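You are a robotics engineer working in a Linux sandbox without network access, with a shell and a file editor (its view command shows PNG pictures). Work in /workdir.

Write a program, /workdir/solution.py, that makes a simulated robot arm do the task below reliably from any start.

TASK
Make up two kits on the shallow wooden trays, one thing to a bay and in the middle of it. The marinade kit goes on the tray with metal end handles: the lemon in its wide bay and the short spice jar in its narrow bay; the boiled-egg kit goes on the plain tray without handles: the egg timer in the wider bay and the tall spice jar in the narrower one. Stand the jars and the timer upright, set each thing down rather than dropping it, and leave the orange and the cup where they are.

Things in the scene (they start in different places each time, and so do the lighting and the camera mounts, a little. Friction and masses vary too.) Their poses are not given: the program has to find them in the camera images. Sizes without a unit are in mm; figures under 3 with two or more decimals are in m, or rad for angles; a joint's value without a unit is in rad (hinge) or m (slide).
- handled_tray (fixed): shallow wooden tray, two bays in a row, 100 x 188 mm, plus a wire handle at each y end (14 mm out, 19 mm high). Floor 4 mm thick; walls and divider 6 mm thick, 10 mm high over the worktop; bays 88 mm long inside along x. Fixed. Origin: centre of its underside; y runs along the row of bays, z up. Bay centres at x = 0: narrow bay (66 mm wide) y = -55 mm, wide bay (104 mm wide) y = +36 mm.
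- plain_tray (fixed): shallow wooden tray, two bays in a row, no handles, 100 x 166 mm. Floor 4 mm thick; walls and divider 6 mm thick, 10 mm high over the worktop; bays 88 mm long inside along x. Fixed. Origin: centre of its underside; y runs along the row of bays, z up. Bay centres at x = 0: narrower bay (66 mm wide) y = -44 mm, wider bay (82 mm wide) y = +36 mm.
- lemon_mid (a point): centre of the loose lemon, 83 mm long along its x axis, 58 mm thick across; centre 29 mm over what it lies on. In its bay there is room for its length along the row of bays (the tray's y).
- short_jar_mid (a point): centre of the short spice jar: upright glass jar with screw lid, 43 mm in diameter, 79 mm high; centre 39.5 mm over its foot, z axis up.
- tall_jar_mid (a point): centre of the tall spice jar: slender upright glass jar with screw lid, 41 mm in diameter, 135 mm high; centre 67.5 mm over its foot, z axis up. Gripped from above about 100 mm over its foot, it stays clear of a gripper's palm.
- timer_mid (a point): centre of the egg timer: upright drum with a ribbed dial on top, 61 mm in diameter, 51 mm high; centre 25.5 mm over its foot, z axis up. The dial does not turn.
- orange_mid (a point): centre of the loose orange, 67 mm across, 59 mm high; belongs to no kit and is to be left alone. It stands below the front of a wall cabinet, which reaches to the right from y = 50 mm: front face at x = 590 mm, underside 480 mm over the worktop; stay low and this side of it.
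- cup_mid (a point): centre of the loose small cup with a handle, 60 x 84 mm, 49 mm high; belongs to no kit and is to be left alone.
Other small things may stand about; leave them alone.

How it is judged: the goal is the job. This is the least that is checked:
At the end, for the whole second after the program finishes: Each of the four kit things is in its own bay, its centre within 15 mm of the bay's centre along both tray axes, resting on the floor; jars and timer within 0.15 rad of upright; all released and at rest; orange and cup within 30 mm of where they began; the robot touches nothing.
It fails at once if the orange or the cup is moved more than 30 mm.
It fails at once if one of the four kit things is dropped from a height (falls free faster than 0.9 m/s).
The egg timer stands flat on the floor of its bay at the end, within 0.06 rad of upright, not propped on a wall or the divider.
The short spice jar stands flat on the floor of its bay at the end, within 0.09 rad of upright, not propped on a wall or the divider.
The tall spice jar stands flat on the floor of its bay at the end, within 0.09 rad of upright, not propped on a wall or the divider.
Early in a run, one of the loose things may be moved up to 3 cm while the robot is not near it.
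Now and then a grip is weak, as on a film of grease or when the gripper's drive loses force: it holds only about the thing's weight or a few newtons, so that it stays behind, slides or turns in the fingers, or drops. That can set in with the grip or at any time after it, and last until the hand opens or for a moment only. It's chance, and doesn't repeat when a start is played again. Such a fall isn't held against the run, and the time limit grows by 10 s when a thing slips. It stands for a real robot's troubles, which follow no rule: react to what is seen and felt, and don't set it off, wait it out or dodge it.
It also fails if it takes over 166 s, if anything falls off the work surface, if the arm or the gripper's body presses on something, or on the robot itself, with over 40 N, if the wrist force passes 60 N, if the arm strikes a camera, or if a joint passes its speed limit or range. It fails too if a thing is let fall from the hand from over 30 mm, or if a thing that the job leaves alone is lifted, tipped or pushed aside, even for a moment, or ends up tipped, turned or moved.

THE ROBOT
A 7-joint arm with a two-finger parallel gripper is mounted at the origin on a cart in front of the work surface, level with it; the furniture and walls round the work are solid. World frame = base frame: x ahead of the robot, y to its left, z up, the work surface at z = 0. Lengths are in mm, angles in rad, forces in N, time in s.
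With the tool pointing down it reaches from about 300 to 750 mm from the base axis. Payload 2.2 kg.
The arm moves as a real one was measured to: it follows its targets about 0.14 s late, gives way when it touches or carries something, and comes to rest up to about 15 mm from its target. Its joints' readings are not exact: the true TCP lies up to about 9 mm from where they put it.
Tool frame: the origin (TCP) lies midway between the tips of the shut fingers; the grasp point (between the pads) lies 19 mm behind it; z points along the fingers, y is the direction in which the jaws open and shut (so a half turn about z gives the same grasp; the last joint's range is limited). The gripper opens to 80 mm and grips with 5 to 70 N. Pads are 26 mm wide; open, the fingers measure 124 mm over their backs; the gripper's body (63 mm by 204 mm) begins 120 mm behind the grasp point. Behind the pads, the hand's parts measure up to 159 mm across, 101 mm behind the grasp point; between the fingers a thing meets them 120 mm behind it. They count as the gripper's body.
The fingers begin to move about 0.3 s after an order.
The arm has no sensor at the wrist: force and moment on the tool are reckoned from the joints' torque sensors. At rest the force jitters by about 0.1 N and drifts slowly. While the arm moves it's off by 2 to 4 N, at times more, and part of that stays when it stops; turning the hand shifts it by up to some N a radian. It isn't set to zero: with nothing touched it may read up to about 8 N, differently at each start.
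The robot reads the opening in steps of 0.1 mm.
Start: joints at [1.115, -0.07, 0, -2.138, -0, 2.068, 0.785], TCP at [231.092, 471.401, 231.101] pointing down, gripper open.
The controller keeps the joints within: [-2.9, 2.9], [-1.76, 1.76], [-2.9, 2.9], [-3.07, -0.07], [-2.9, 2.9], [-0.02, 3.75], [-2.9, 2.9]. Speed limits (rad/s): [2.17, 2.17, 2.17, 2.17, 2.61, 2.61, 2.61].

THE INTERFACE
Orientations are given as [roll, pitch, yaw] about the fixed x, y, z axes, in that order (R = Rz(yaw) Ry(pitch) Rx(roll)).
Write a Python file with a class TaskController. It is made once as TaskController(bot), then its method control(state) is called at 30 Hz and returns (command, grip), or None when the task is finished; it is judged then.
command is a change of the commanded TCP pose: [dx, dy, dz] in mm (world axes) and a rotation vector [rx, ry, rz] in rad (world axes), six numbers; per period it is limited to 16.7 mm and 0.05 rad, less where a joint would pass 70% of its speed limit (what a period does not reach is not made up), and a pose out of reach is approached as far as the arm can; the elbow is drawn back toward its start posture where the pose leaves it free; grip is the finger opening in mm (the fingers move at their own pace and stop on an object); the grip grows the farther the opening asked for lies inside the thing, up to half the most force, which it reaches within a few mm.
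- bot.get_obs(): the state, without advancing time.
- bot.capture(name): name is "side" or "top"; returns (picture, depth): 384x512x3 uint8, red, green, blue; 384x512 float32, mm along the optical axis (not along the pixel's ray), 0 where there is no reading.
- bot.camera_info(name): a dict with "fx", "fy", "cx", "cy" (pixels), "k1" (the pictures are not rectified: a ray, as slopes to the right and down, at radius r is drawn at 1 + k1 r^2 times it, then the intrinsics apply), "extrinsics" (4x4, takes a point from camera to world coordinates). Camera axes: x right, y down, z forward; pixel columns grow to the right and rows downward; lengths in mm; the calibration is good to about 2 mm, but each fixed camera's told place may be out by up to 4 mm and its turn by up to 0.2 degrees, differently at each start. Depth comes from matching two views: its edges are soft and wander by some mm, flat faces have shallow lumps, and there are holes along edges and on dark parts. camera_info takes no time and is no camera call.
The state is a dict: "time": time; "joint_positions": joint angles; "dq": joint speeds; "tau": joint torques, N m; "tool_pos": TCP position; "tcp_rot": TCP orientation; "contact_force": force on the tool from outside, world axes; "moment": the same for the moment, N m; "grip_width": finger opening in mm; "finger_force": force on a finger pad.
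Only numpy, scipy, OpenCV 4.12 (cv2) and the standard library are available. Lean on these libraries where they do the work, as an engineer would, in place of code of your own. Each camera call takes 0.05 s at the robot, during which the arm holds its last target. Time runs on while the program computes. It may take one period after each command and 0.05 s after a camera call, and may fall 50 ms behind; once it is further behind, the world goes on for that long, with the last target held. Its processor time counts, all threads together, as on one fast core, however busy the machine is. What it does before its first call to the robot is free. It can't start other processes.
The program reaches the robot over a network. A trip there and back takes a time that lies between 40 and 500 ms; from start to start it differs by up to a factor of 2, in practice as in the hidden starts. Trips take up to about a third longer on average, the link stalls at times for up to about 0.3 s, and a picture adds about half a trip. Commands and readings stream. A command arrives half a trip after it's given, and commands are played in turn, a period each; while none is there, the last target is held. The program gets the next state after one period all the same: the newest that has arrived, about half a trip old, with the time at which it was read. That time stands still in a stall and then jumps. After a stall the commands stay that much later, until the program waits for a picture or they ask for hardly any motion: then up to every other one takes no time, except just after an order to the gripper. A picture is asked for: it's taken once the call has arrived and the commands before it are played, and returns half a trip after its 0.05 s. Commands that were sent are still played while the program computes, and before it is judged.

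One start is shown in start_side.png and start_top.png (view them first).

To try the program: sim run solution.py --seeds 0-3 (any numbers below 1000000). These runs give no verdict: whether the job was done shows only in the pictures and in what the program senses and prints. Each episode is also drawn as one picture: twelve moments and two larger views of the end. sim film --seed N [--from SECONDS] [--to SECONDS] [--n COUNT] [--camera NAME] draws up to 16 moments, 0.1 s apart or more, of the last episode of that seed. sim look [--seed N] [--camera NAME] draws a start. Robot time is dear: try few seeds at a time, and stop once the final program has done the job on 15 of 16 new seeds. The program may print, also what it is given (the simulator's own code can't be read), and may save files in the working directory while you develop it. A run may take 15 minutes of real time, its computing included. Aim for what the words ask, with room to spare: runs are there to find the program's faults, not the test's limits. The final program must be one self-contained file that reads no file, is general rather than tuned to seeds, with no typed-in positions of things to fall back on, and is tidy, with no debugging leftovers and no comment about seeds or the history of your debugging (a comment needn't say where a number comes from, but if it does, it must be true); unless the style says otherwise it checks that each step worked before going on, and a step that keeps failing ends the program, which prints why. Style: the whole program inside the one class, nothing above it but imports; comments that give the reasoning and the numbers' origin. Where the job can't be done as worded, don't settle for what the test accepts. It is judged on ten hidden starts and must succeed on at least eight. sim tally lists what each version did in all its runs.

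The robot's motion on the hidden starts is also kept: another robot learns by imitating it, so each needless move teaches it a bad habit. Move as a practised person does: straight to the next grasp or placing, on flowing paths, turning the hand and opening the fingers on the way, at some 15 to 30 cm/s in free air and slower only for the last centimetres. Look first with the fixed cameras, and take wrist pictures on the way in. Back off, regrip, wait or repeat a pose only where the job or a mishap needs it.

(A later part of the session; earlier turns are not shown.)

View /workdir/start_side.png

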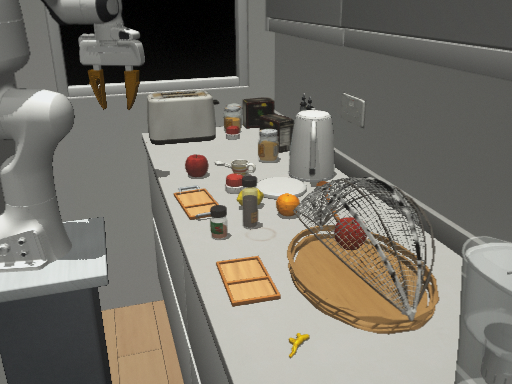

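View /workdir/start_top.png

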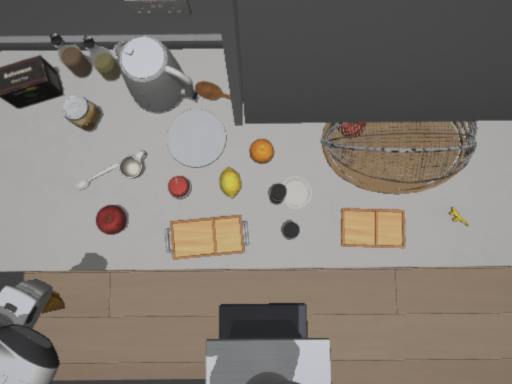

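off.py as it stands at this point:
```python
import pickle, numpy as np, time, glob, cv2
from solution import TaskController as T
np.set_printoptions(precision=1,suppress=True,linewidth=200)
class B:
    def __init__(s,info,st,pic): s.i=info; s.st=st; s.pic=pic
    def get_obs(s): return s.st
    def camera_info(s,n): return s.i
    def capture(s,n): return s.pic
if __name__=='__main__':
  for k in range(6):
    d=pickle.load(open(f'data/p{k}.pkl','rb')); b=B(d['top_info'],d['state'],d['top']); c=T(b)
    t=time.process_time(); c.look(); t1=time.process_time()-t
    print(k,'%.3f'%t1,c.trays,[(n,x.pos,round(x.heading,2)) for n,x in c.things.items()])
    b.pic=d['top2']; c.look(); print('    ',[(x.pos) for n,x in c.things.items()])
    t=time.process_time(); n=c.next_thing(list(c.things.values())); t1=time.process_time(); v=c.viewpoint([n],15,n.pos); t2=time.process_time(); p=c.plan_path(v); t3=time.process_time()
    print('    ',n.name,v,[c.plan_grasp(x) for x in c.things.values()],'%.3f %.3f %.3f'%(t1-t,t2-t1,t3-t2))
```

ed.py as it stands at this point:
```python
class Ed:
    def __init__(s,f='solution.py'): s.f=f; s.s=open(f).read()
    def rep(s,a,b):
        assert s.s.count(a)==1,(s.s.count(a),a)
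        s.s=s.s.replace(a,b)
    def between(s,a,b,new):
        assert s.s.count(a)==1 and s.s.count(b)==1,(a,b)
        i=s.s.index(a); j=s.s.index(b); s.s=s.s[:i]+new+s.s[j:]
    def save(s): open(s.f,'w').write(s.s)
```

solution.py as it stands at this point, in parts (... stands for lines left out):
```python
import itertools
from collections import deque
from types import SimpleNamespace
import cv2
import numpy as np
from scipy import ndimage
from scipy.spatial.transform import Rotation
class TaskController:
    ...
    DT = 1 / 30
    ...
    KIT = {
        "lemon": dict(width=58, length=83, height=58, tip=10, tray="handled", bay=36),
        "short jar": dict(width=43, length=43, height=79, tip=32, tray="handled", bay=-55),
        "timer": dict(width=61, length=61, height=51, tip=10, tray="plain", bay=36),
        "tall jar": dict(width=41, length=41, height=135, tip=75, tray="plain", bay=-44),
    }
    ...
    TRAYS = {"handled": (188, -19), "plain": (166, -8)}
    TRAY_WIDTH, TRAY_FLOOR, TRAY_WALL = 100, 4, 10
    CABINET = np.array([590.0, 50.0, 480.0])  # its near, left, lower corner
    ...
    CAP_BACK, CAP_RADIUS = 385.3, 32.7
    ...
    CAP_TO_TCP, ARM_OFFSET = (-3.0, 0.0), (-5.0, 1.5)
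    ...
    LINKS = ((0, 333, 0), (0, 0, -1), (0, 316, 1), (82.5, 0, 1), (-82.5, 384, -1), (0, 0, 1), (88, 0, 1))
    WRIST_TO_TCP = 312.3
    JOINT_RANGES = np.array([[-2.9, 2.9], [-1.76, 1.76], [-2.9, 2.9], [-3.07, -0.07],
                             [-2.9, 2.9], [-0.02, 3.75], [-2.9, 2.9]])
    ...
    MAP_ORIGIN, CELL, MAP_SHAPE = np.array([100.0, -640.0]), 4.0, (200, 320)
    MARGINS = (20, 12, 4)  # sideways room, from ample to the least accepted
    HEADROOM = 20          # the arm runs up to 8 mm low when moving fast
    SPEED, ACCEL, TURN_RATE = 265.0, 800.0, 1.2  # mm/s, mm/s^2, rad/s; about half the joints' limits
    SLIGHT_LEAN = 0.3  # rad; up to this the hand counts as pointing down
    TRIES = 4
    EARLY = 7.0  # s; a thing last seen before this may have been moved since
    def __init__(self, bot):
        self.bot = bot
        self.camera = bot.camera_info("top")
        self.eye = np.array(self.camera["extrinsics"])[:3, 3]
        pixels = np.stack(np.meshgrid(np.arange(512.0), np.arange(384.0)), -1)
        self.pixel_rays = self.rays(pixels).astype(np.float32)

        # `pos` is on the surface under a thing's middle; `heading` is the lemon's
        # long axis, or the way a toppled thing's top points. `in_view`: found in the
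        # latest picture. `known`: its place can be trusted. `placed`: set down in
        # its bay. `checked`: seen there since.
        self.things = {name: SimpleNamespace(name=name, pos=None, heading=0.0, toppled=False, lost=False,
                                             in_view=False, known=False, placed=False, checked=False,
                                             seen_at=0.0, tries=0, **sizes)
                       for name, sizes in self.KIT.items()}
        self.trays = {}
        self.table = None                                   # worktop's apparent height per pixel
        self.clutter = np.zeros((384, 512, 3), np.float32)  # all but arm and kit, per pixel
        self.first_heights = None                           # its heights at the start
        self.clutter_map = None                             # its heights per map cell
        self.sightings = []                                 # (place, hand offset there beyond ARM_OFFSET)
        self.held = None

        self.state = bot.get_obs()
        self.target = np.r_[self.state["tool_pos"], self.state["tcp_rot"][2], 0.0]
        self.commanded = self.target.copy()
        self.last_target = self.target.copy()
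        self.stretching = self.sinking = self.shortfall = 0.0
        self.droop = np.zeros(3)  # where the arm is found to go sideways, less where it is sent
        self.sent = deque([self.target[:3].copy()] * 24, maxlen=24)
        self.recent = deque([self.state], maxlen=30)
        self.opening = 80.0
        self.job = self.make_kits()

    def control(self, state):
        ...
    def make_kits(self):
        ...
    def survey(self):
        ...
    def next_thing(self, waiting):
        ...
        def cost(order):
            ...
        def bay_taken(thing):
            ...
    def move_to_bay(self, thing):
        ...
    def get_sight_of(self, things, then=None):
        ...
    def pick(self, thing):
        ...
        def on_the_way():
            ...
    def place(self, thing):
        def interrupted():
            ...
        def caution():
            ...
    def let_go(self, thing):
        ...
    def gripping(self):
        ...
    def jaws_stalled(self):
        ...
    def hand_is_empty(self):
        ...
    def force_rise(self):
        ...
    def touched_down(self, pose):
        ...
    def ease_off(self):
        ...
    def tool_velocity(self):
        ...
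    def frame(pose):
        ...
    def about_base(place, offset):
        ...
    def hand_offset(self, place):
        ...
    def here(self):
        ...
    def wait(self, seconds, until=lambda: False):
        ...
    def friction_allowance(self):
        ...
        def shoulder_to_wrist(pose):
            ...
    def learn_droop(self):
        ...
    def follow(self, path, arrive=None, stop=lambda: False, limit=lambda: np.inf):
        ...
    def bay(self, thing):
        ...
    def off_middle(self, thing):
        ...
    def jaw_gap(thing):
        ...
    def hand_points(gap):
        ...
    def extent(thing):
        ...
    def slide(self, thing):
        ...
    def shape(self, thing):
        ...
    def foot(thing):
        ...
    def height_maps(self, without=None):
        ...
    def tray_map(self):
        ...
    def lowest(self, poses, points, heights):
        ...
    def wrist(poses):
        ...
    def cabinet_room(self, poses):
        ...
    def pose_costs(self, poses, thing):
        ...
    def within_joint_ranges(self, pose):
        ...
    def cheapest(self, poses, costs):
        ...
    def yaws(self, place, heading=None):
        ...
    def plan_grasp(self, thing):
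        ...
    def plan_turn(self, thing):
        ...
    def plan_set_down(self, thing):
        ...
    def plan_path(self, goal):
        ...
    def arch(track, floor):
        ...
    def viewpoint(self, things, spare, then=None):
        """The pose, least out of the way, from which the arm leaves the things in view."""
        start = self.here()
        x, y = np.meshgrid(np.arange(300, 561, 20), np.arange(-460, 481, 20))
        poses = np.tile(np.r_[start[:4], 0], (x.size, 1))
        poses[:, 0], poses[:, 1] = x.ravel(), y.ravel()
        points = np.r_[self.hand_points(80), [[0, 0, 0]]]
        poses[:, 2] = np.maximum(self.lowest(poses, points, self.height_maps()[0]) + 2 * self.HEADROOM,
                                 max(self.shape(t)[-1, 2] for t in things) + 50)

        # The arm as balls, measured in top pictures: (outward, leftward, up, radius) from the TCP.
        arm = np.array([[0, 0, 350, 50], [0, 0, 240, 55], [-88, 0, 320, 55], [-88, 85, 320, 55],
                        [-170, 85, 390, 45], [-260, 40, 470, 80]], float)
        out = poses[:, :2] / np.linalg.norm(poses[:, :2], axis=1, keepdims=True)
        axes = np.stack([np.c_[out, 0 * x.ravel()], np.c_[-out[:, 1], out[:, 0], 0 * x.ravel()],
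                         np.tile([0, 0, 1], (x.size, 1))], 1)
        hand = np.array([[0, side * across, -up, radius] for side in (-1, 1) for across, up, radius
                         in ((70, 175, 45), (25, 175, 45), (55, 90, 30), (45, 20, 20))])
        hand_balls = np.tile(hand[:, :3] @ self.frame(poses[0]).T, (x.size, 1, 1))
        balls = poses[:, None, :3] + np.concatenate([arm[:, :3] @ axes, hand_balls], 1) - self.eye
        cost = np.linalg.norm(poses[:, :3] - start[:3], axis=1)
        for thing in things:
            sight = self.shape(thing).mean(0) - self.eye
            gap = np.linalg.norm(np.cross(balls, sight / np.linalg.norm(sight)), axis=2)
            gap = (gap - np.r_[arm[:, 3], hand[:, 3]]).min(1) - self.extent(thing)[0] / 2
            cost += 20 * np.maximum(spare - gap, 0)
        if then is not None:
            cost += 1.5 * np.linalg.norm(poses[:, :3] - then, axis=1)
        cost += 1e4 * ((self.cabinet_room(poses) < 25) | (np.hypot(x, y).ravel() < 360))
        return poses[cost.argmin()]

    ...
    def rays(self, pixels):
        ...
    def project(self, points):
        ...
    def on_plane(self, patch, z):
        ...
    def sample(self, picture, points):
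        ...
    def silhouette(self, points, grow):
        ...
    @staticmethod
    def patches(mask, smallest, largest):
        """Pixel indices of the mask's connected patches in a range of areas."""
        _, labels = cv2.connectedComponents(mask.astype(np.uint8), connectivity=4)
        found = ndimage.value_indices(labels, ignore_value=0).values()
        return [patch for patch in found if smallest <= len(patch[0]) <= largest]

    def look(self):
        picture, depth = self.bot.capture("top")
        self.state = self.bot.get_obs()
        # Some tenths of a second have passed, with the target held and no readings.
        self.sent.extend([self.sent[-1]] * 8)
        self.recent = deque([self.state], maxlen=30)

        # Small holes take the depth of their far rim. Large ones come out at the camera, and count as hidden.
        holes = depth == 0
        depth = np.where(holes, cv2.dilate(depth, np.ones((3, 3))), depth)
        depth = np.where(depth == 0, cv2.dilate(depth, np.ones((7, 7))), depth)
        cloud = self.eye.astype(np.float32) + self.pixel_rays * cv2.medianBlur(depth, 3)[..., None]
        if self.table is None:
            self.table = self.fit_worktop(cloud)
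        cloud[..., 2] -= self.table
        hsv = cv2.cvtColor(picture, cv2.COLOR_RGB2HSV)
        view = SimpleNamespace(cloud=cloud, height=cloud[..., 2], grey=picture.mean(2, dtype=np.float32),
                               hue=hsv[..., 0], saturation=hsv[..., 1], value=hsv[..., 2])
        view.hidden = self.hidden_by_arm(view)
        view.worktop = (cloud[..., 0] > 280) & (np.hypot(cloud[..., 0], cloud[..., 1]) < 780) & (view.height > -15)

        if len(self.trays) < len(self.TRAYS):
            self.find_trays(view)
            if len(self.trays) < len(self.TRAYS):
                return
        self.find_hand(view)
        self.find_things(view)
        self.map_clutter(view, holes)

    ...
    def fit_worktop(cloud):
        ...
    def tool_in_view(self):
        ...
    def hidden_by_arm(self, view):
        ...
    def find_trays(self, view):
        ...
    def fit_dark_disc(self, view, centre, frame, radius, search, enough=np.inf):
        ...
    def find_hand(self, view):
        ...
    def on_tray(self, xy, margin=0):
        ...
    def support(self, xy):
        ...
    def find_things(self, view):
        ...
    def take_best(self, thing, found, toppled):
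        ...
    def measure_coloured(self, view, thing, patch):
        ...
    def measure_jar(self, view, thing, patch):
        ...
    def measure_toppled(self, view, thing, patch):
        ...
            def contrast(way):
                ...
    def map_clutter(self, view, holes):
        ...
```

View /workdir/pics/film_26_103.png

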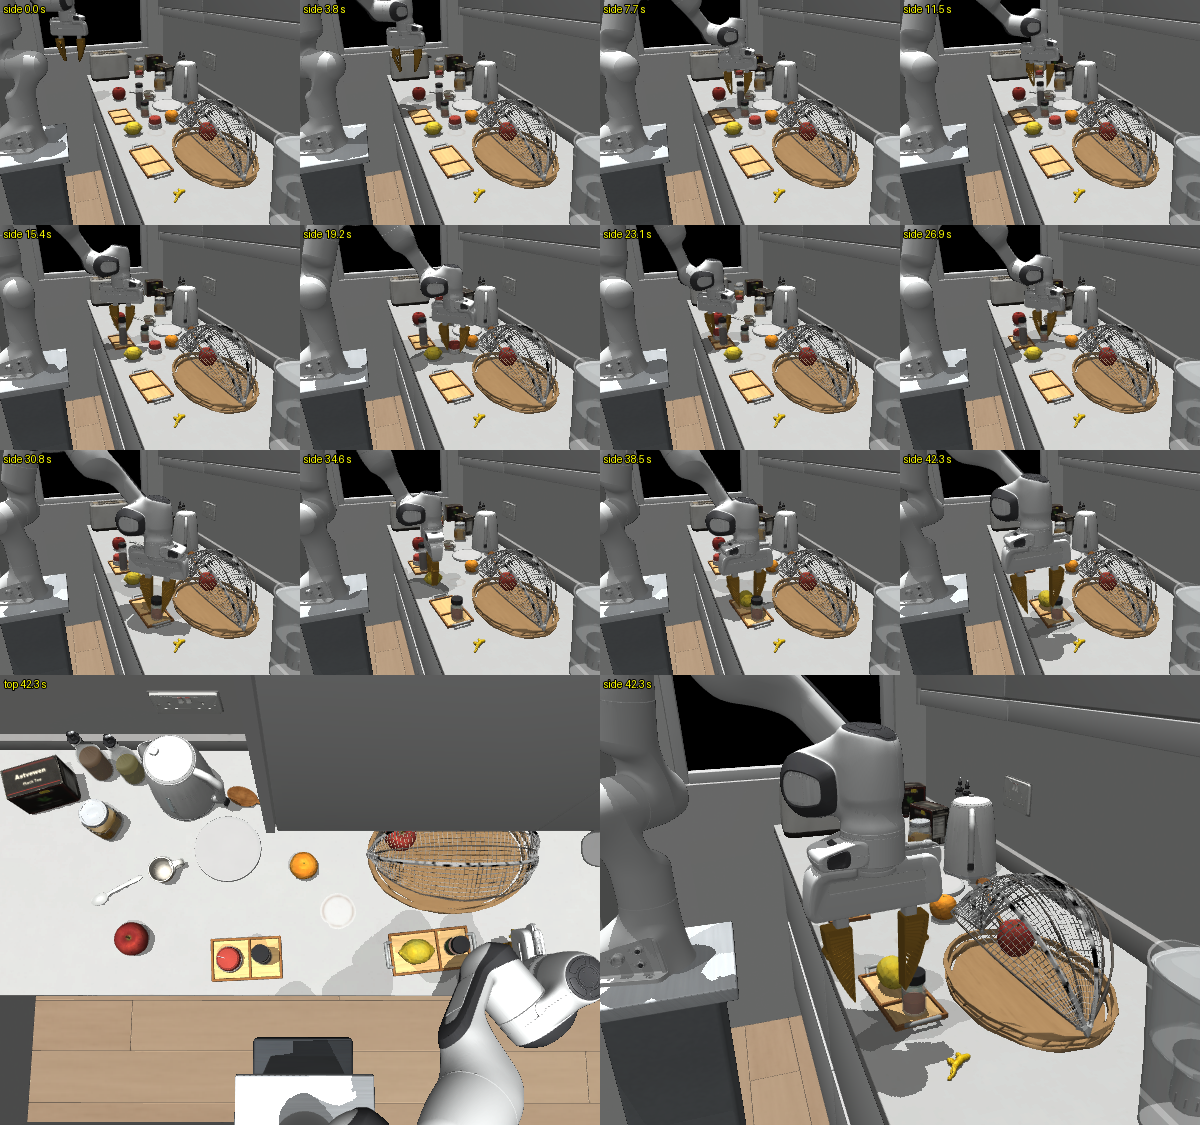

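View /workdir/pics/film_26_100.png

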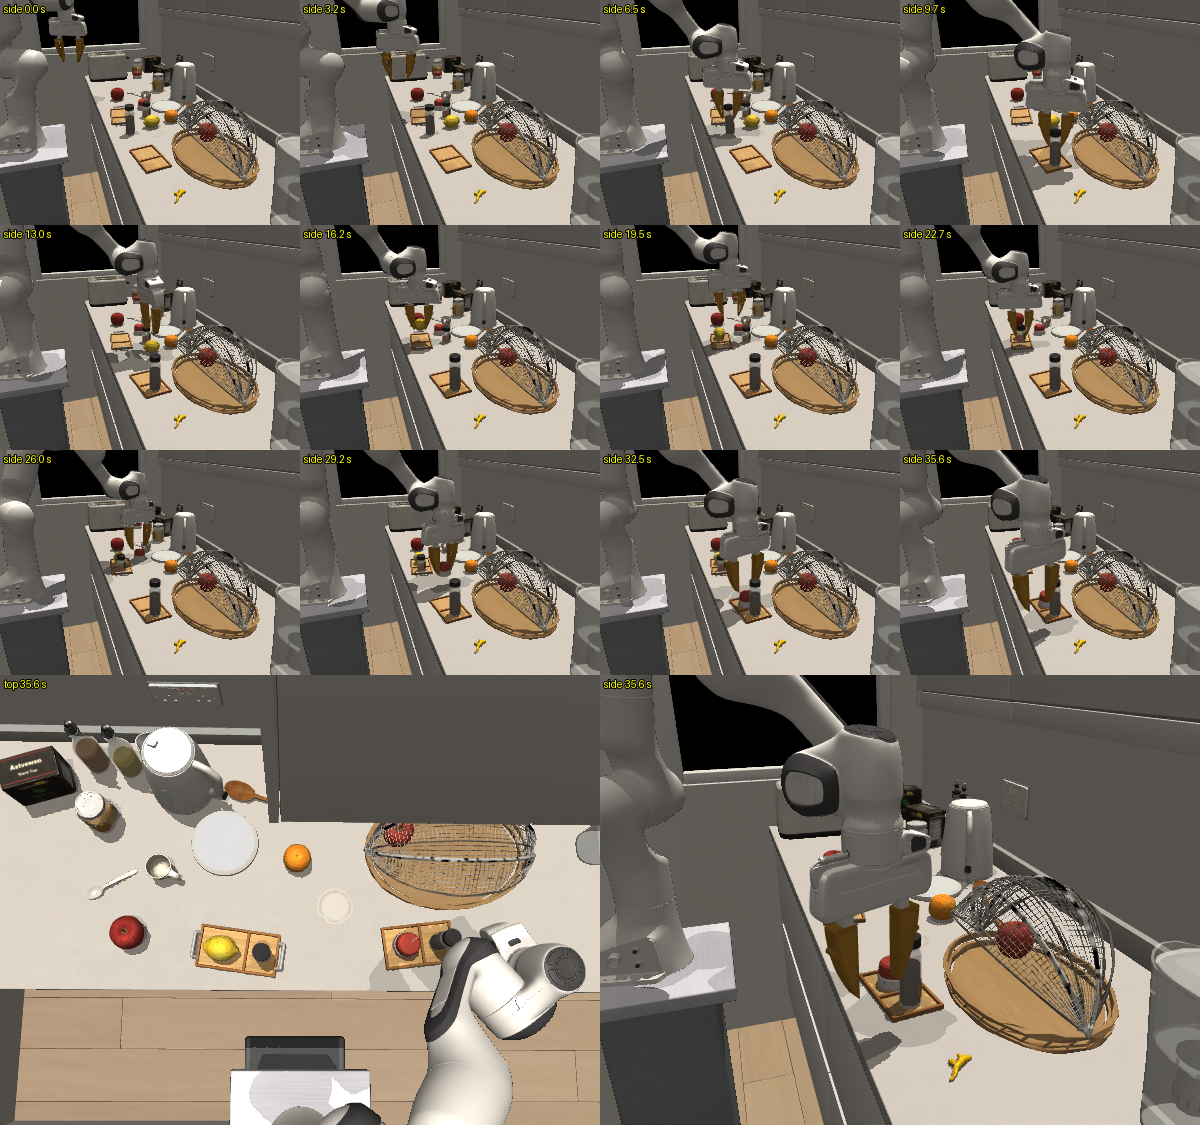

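```bash
cd /workdir; sim film --seed 103 --from 3 --to 7.4 --n 12 --camera top
```

```text
picture: /workdir/pics/part_3_103.png
```

View /workdir/pics/part_3_103.png

```bash
cd /workdir; sim film --seed 103 --from 3 --to 7.4 --n 12; cp pics/part_4_103.png pics/x.png 2>/dev/null; ls -t pics | head -3
```

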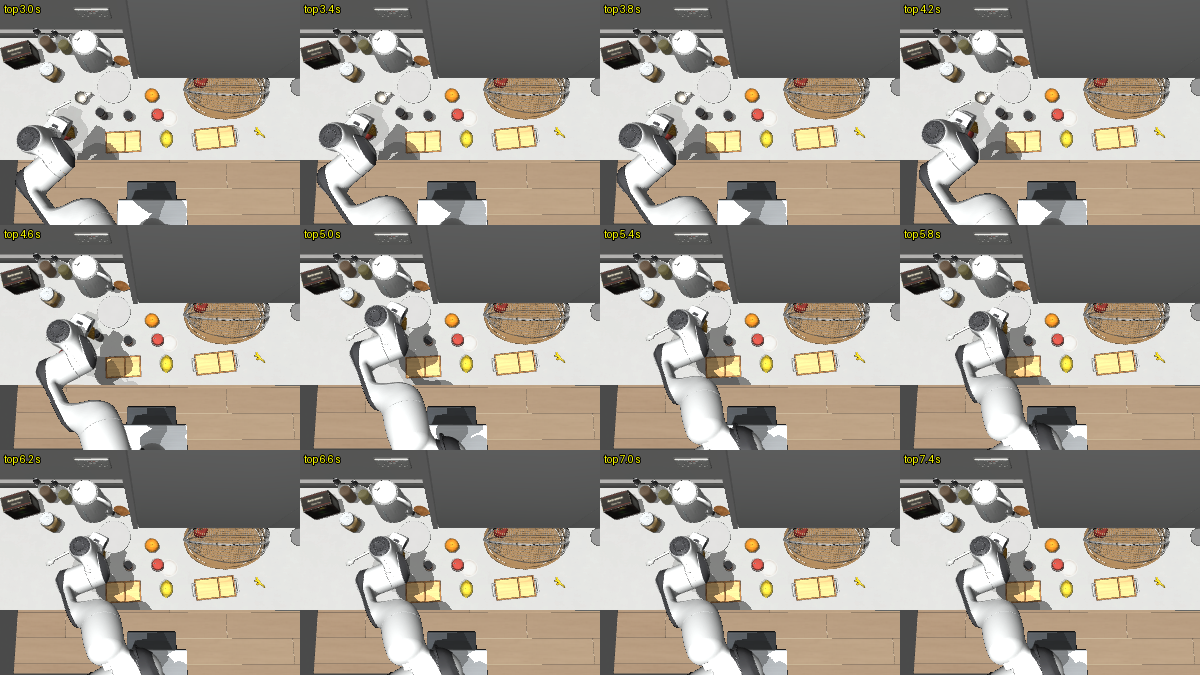

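```text
picture: /workdir/pics/part_4_103.png
x.png
part_4_103.png
part_3_103.png
```

```bash
cd /workdir; cat > prof.py <<'E'
from off import *
import cProfile,pstats
d=pickle.load(open('data/r34551.pkl','rb')); p=d['pics'][0]; b=B(d['info'],p[3],p[2]); c=T(b)
t=time.process_time(); c.look(); print('first',time.process_time()-t)
p=d['pics'][1]; b.st=p[3]; b.pic=p[2]
def f():
    for i in range(10): c.look()
t=time.process_time(); f(); print('look',(time.process_time()-t)/10)
t=time.process_time(); n=c.next_thing(list(c.things.values())); t1=time.process_time(); v=c.viewpoint([n],25,n.pos); t2=time.process_time(); q=c.plan_path(v); t3=time.process_time(); print(t1-t,t2-t1,t3-t2)
cProfile.run('f()','/tmp/pr'); pstats.Stats('/tmp/pr').sort_stats('tottime').print_stats(14)
E
python3 prof.py | cut -c1-150
```

```text
first 0.09283863500000011
look 0.04952940819999996
0.07323178600000002 0.014233723999999892 0.0101985400000002
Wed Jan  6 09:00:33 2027    /tmp/pr

         36674 function calls in 0.735 seconds

   Ordered by: internal time
   List reduced from 215 to 14 due to restriction <14>

   ncalls  tottime  percall  cumtime  percall filename:lineno(function)
       40    0.154    0.004    0.154    0.004 {built-in method scipy.ndimage._nd_image.value_indices}
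       10    0.112    0.011    0.735    0.073 /workdir/solution.py:768(look)
      750    0.091    0.000    0.091    0.000 {method 'reduce' of 'numpy.ufunc' objects}
       10    0.059    0.006    0.117    0.012 /workdir/solution.py:986(map_clutter)
       10    0.058    0.006    0.323    0.032 /workdir/solution.py:888(find_things)
       40    0.018    0.000    0.018    0.000 {connectedComponents}
       20    0.018    0.001    0.094    0.005 /workdir/solution.py:840(fit_dark_disc)
      150    0.014    0.000    0.019    0.000 /workdir/solution.py:738(project)
       10    0.014    0.001    0.014    0.001 {method 'nonzero' of 'numpy.ndarray' objects}
       10    0.011    0.001    0.011    0.001 {method 'at' of 'numpy.ufunc' objects}
       60    0.009    0.000    0.009    0.000 {built-in method scipy.ndimage._nd_image.geometric_transform}
       30    0.008    0.000    0.008    0.000 {dilate}
       10    0.008    0.001    0.008    0.001 {cvtColor}
```

```bash
cd /workdir; cp solution.py v3.py; python3 - <<'E'
from ed import Ed
e=Ed()
e.between('''        _, labels = cv2.connectedComponents(''','''    def look(self):''','''        _, labels, stats, _ = cv2.connectedComponentsWithStats(mask.astype(np.uint8), connectivity=4)
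        found = []
        for label, (left, top, width, height, area) in enumerate(stats):
            if label and smallest <= area <= largest:
                rows, columns = np.nonzero(labels[top:top + height, left:left + width] == label)
                found.append((rows + top, columns + left))
        return found

''')
e.rep("grey=picture.mean(2, dtype=np.float32),","grey=picture @ np.full(3, 1 / 3, np.float32),")
e.rep("        self.bot = bot\n","        cv2.setNumThreads(1)  # the time of all threads counts, so more of them only cost\n        self.bot = bot\n")
e.rep("            cost += 1.5 * np.linalg.norm(poses[:, :3] - then, axis=1)\n","            # Close by, since a thing may be moved for as long as the hand is not near it.\n            cost += 3 * np.linalg.norm(poses[:, :2] - then[:2], axis=1)\n")
e.rep("max(self.shape(t)[-1, 2] for t in things) + 50)","max(self.shape(t)[-1, 2] for t in things) + 40)")
e.rep('"""The pose, least out of the way, from which the arm leaves the things in view."""','''"""The pose, least out of the way to `then`, from which the arm leaves the things `spare` mm clear."""''')
e.rep("x, y = np.meshgrid(np.arange(300, 561, 20)","x, y = np.meshgrid(np.arange(300, 581, 20)")
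e.save()
E
python3 prof.py | head -3; cat > dbg3.py <<'E'
from off import *
for f in sorted(glob.glob('data/r*')+glob.glob('old/r*'))[:8]:
    d=pickle.load(open(f,'rb')); p=d['pics'][0]; b=B(d['info'],p[3],p[2]); c=T(b); c.look(); o=''
    first=c.next_thing(list(c.things.values()))
    for t in c.things.values():
        v=c.viewpoint([t],25,t.pos); pts=c.hand_points(80); H=np.zeros((384,512),bool)
        for part in (pts[:,2]>=-120,(pts[:,2]<-120)&(pts[:,2]>-300)): H|=c.silhouette(v[:3]+pts[part]@c.frame(v).T,3)
        g=cv2.distanceTransform((~H).astype(np.uint8),cv2.DIST_L2,3)[c.silhouette(c.shape(t)[16:] if 'jar' in t.name else c.shape(t),0)].min()
        o+=f" {'*' if t is first else ''}{t.name[:2]}{t.pos[:2].round().astype(int)}->{(v[:3]-t.pos).round().astype(int)} g{g:.0f}"
    print(o)
E
python3 dbg3.py
```

```text
first 0.1151397270000003
look 0.04860928910000002
0.045578241999999936 0.00982686800000021 0.007999043999999955
 le[428 -73]->[-28 153  98] g18 *sh[519 -13]->[-19 133 175] g28 ti[539 215]->[-39 105 102] g15 ta[545 101]->[-45  99 175] g15
 le[519 -30]->[-39 150 175] g27 *sh[535 219]->[-35  81 119] g10 ti[427 -69]->[-27 149  91] g18 ta[538 106]->[-38  94 175] g13
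 le[552  93]->[-32 127 175] g28 sh[536  -9]->[-36 109 119] g12 *ti[442 -54]->[-22 134  91] g13 ta[558 215]->[-18  85 175] g14
 le[433 -64]->[-13 144  98] g20 sh[561 232]->[-21  88 119] g13 *ti[554  96]->[-54 104 119] g12 ta[542  -6]->[-42 106 175] g13
 le[428 -73]->[-28 153  98] g18 *sh[519 -13]->[-19 133 175] g28 ti[539 215]->[-39 105 103] g15 ta[545 101]->[-45  99 175] g15
 le[544 229]->[-44 111 110] g18 *sh[542 104]->[-42  96 119] g12 ti[540  -9]->[-40 129 119] g18 ta[441 -60]->[-21 140 175] g22
 le[422 -79]->[-22 159  98] g25 sh[542 -13]->[-22 113 119] g18 ti[538 109]->[-38 111 175] g21 *ta[539 209]->[-39  71 175] g6
 le[538 -21]->[-38 141  98] g21 *sh[552 230]->[-32  90 119] g13 ti[552  98]->[-52 102 119] g12 ta[437 -63]->[-17 123 175] g14
```

```bash
cd /workdir; sim run solution.py --seeds 200-203
```

```text
seed 200: ran (35.43 s, 0.27 s of it while the program computed)
  peaks (forces smoothed over 0.04 s; joint_speed as a share of its limit): {'wrist_N': 12.99, 'joint_speed': 0.42}
  printed:
    Both kits are made up; mm from the bays' middles: lemon 2, short jar 1, timer 3, tall jar 1.
seed 201: ran (35.47 s, 0.31 s of it while the program computed)
  peaks (forces smoothed over 0.04 s; joint_speed as a share of its limit): {'wrist_N': 13.7, 'joint_speed': 0.46}
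  printed:
    Both kits are made up; mm from the bays' middles: lemon 5, short jar 2, timer 4, tall jar 3.
seed 202: ran (32.24 s, 0.29 s of it while the program computed)
  peaks (forces smoothed over 0.04 s; joint_speed as a share of its limit): {'wrist_N': 9.14, 'joint_speed': 0.45}
  printed:
    Both kits are made up; mm from the bays' middles: lemon 1, short jar 4, timer 2, tall jar 2.
seed 203: ran (34.24 s, 0.26 s of it while the program computed)
  peaks (forces smoothed over 0.04 s; joint_speed as a share of its limit): {'wrist_N': 11.01, 'joint_speed': 0.46}
  printed:
    The grip on the lemon wavered, so it was lowered slowly.
    Both kits are made up; mm from the bays' middles: lemon 3, short jar 1, timer 2, tall jar 2.
seed 200 drawn, picture: /workdir/pics/film_30_200.png
seed 201 drawn, picture: /workdir/pics/film_30_201.png
seed 202 drawn, picture: /workdir/pics/film_30_202.png
seed 203 drawn, picture: /workdir/pics/film_30_203.png
4 run
```

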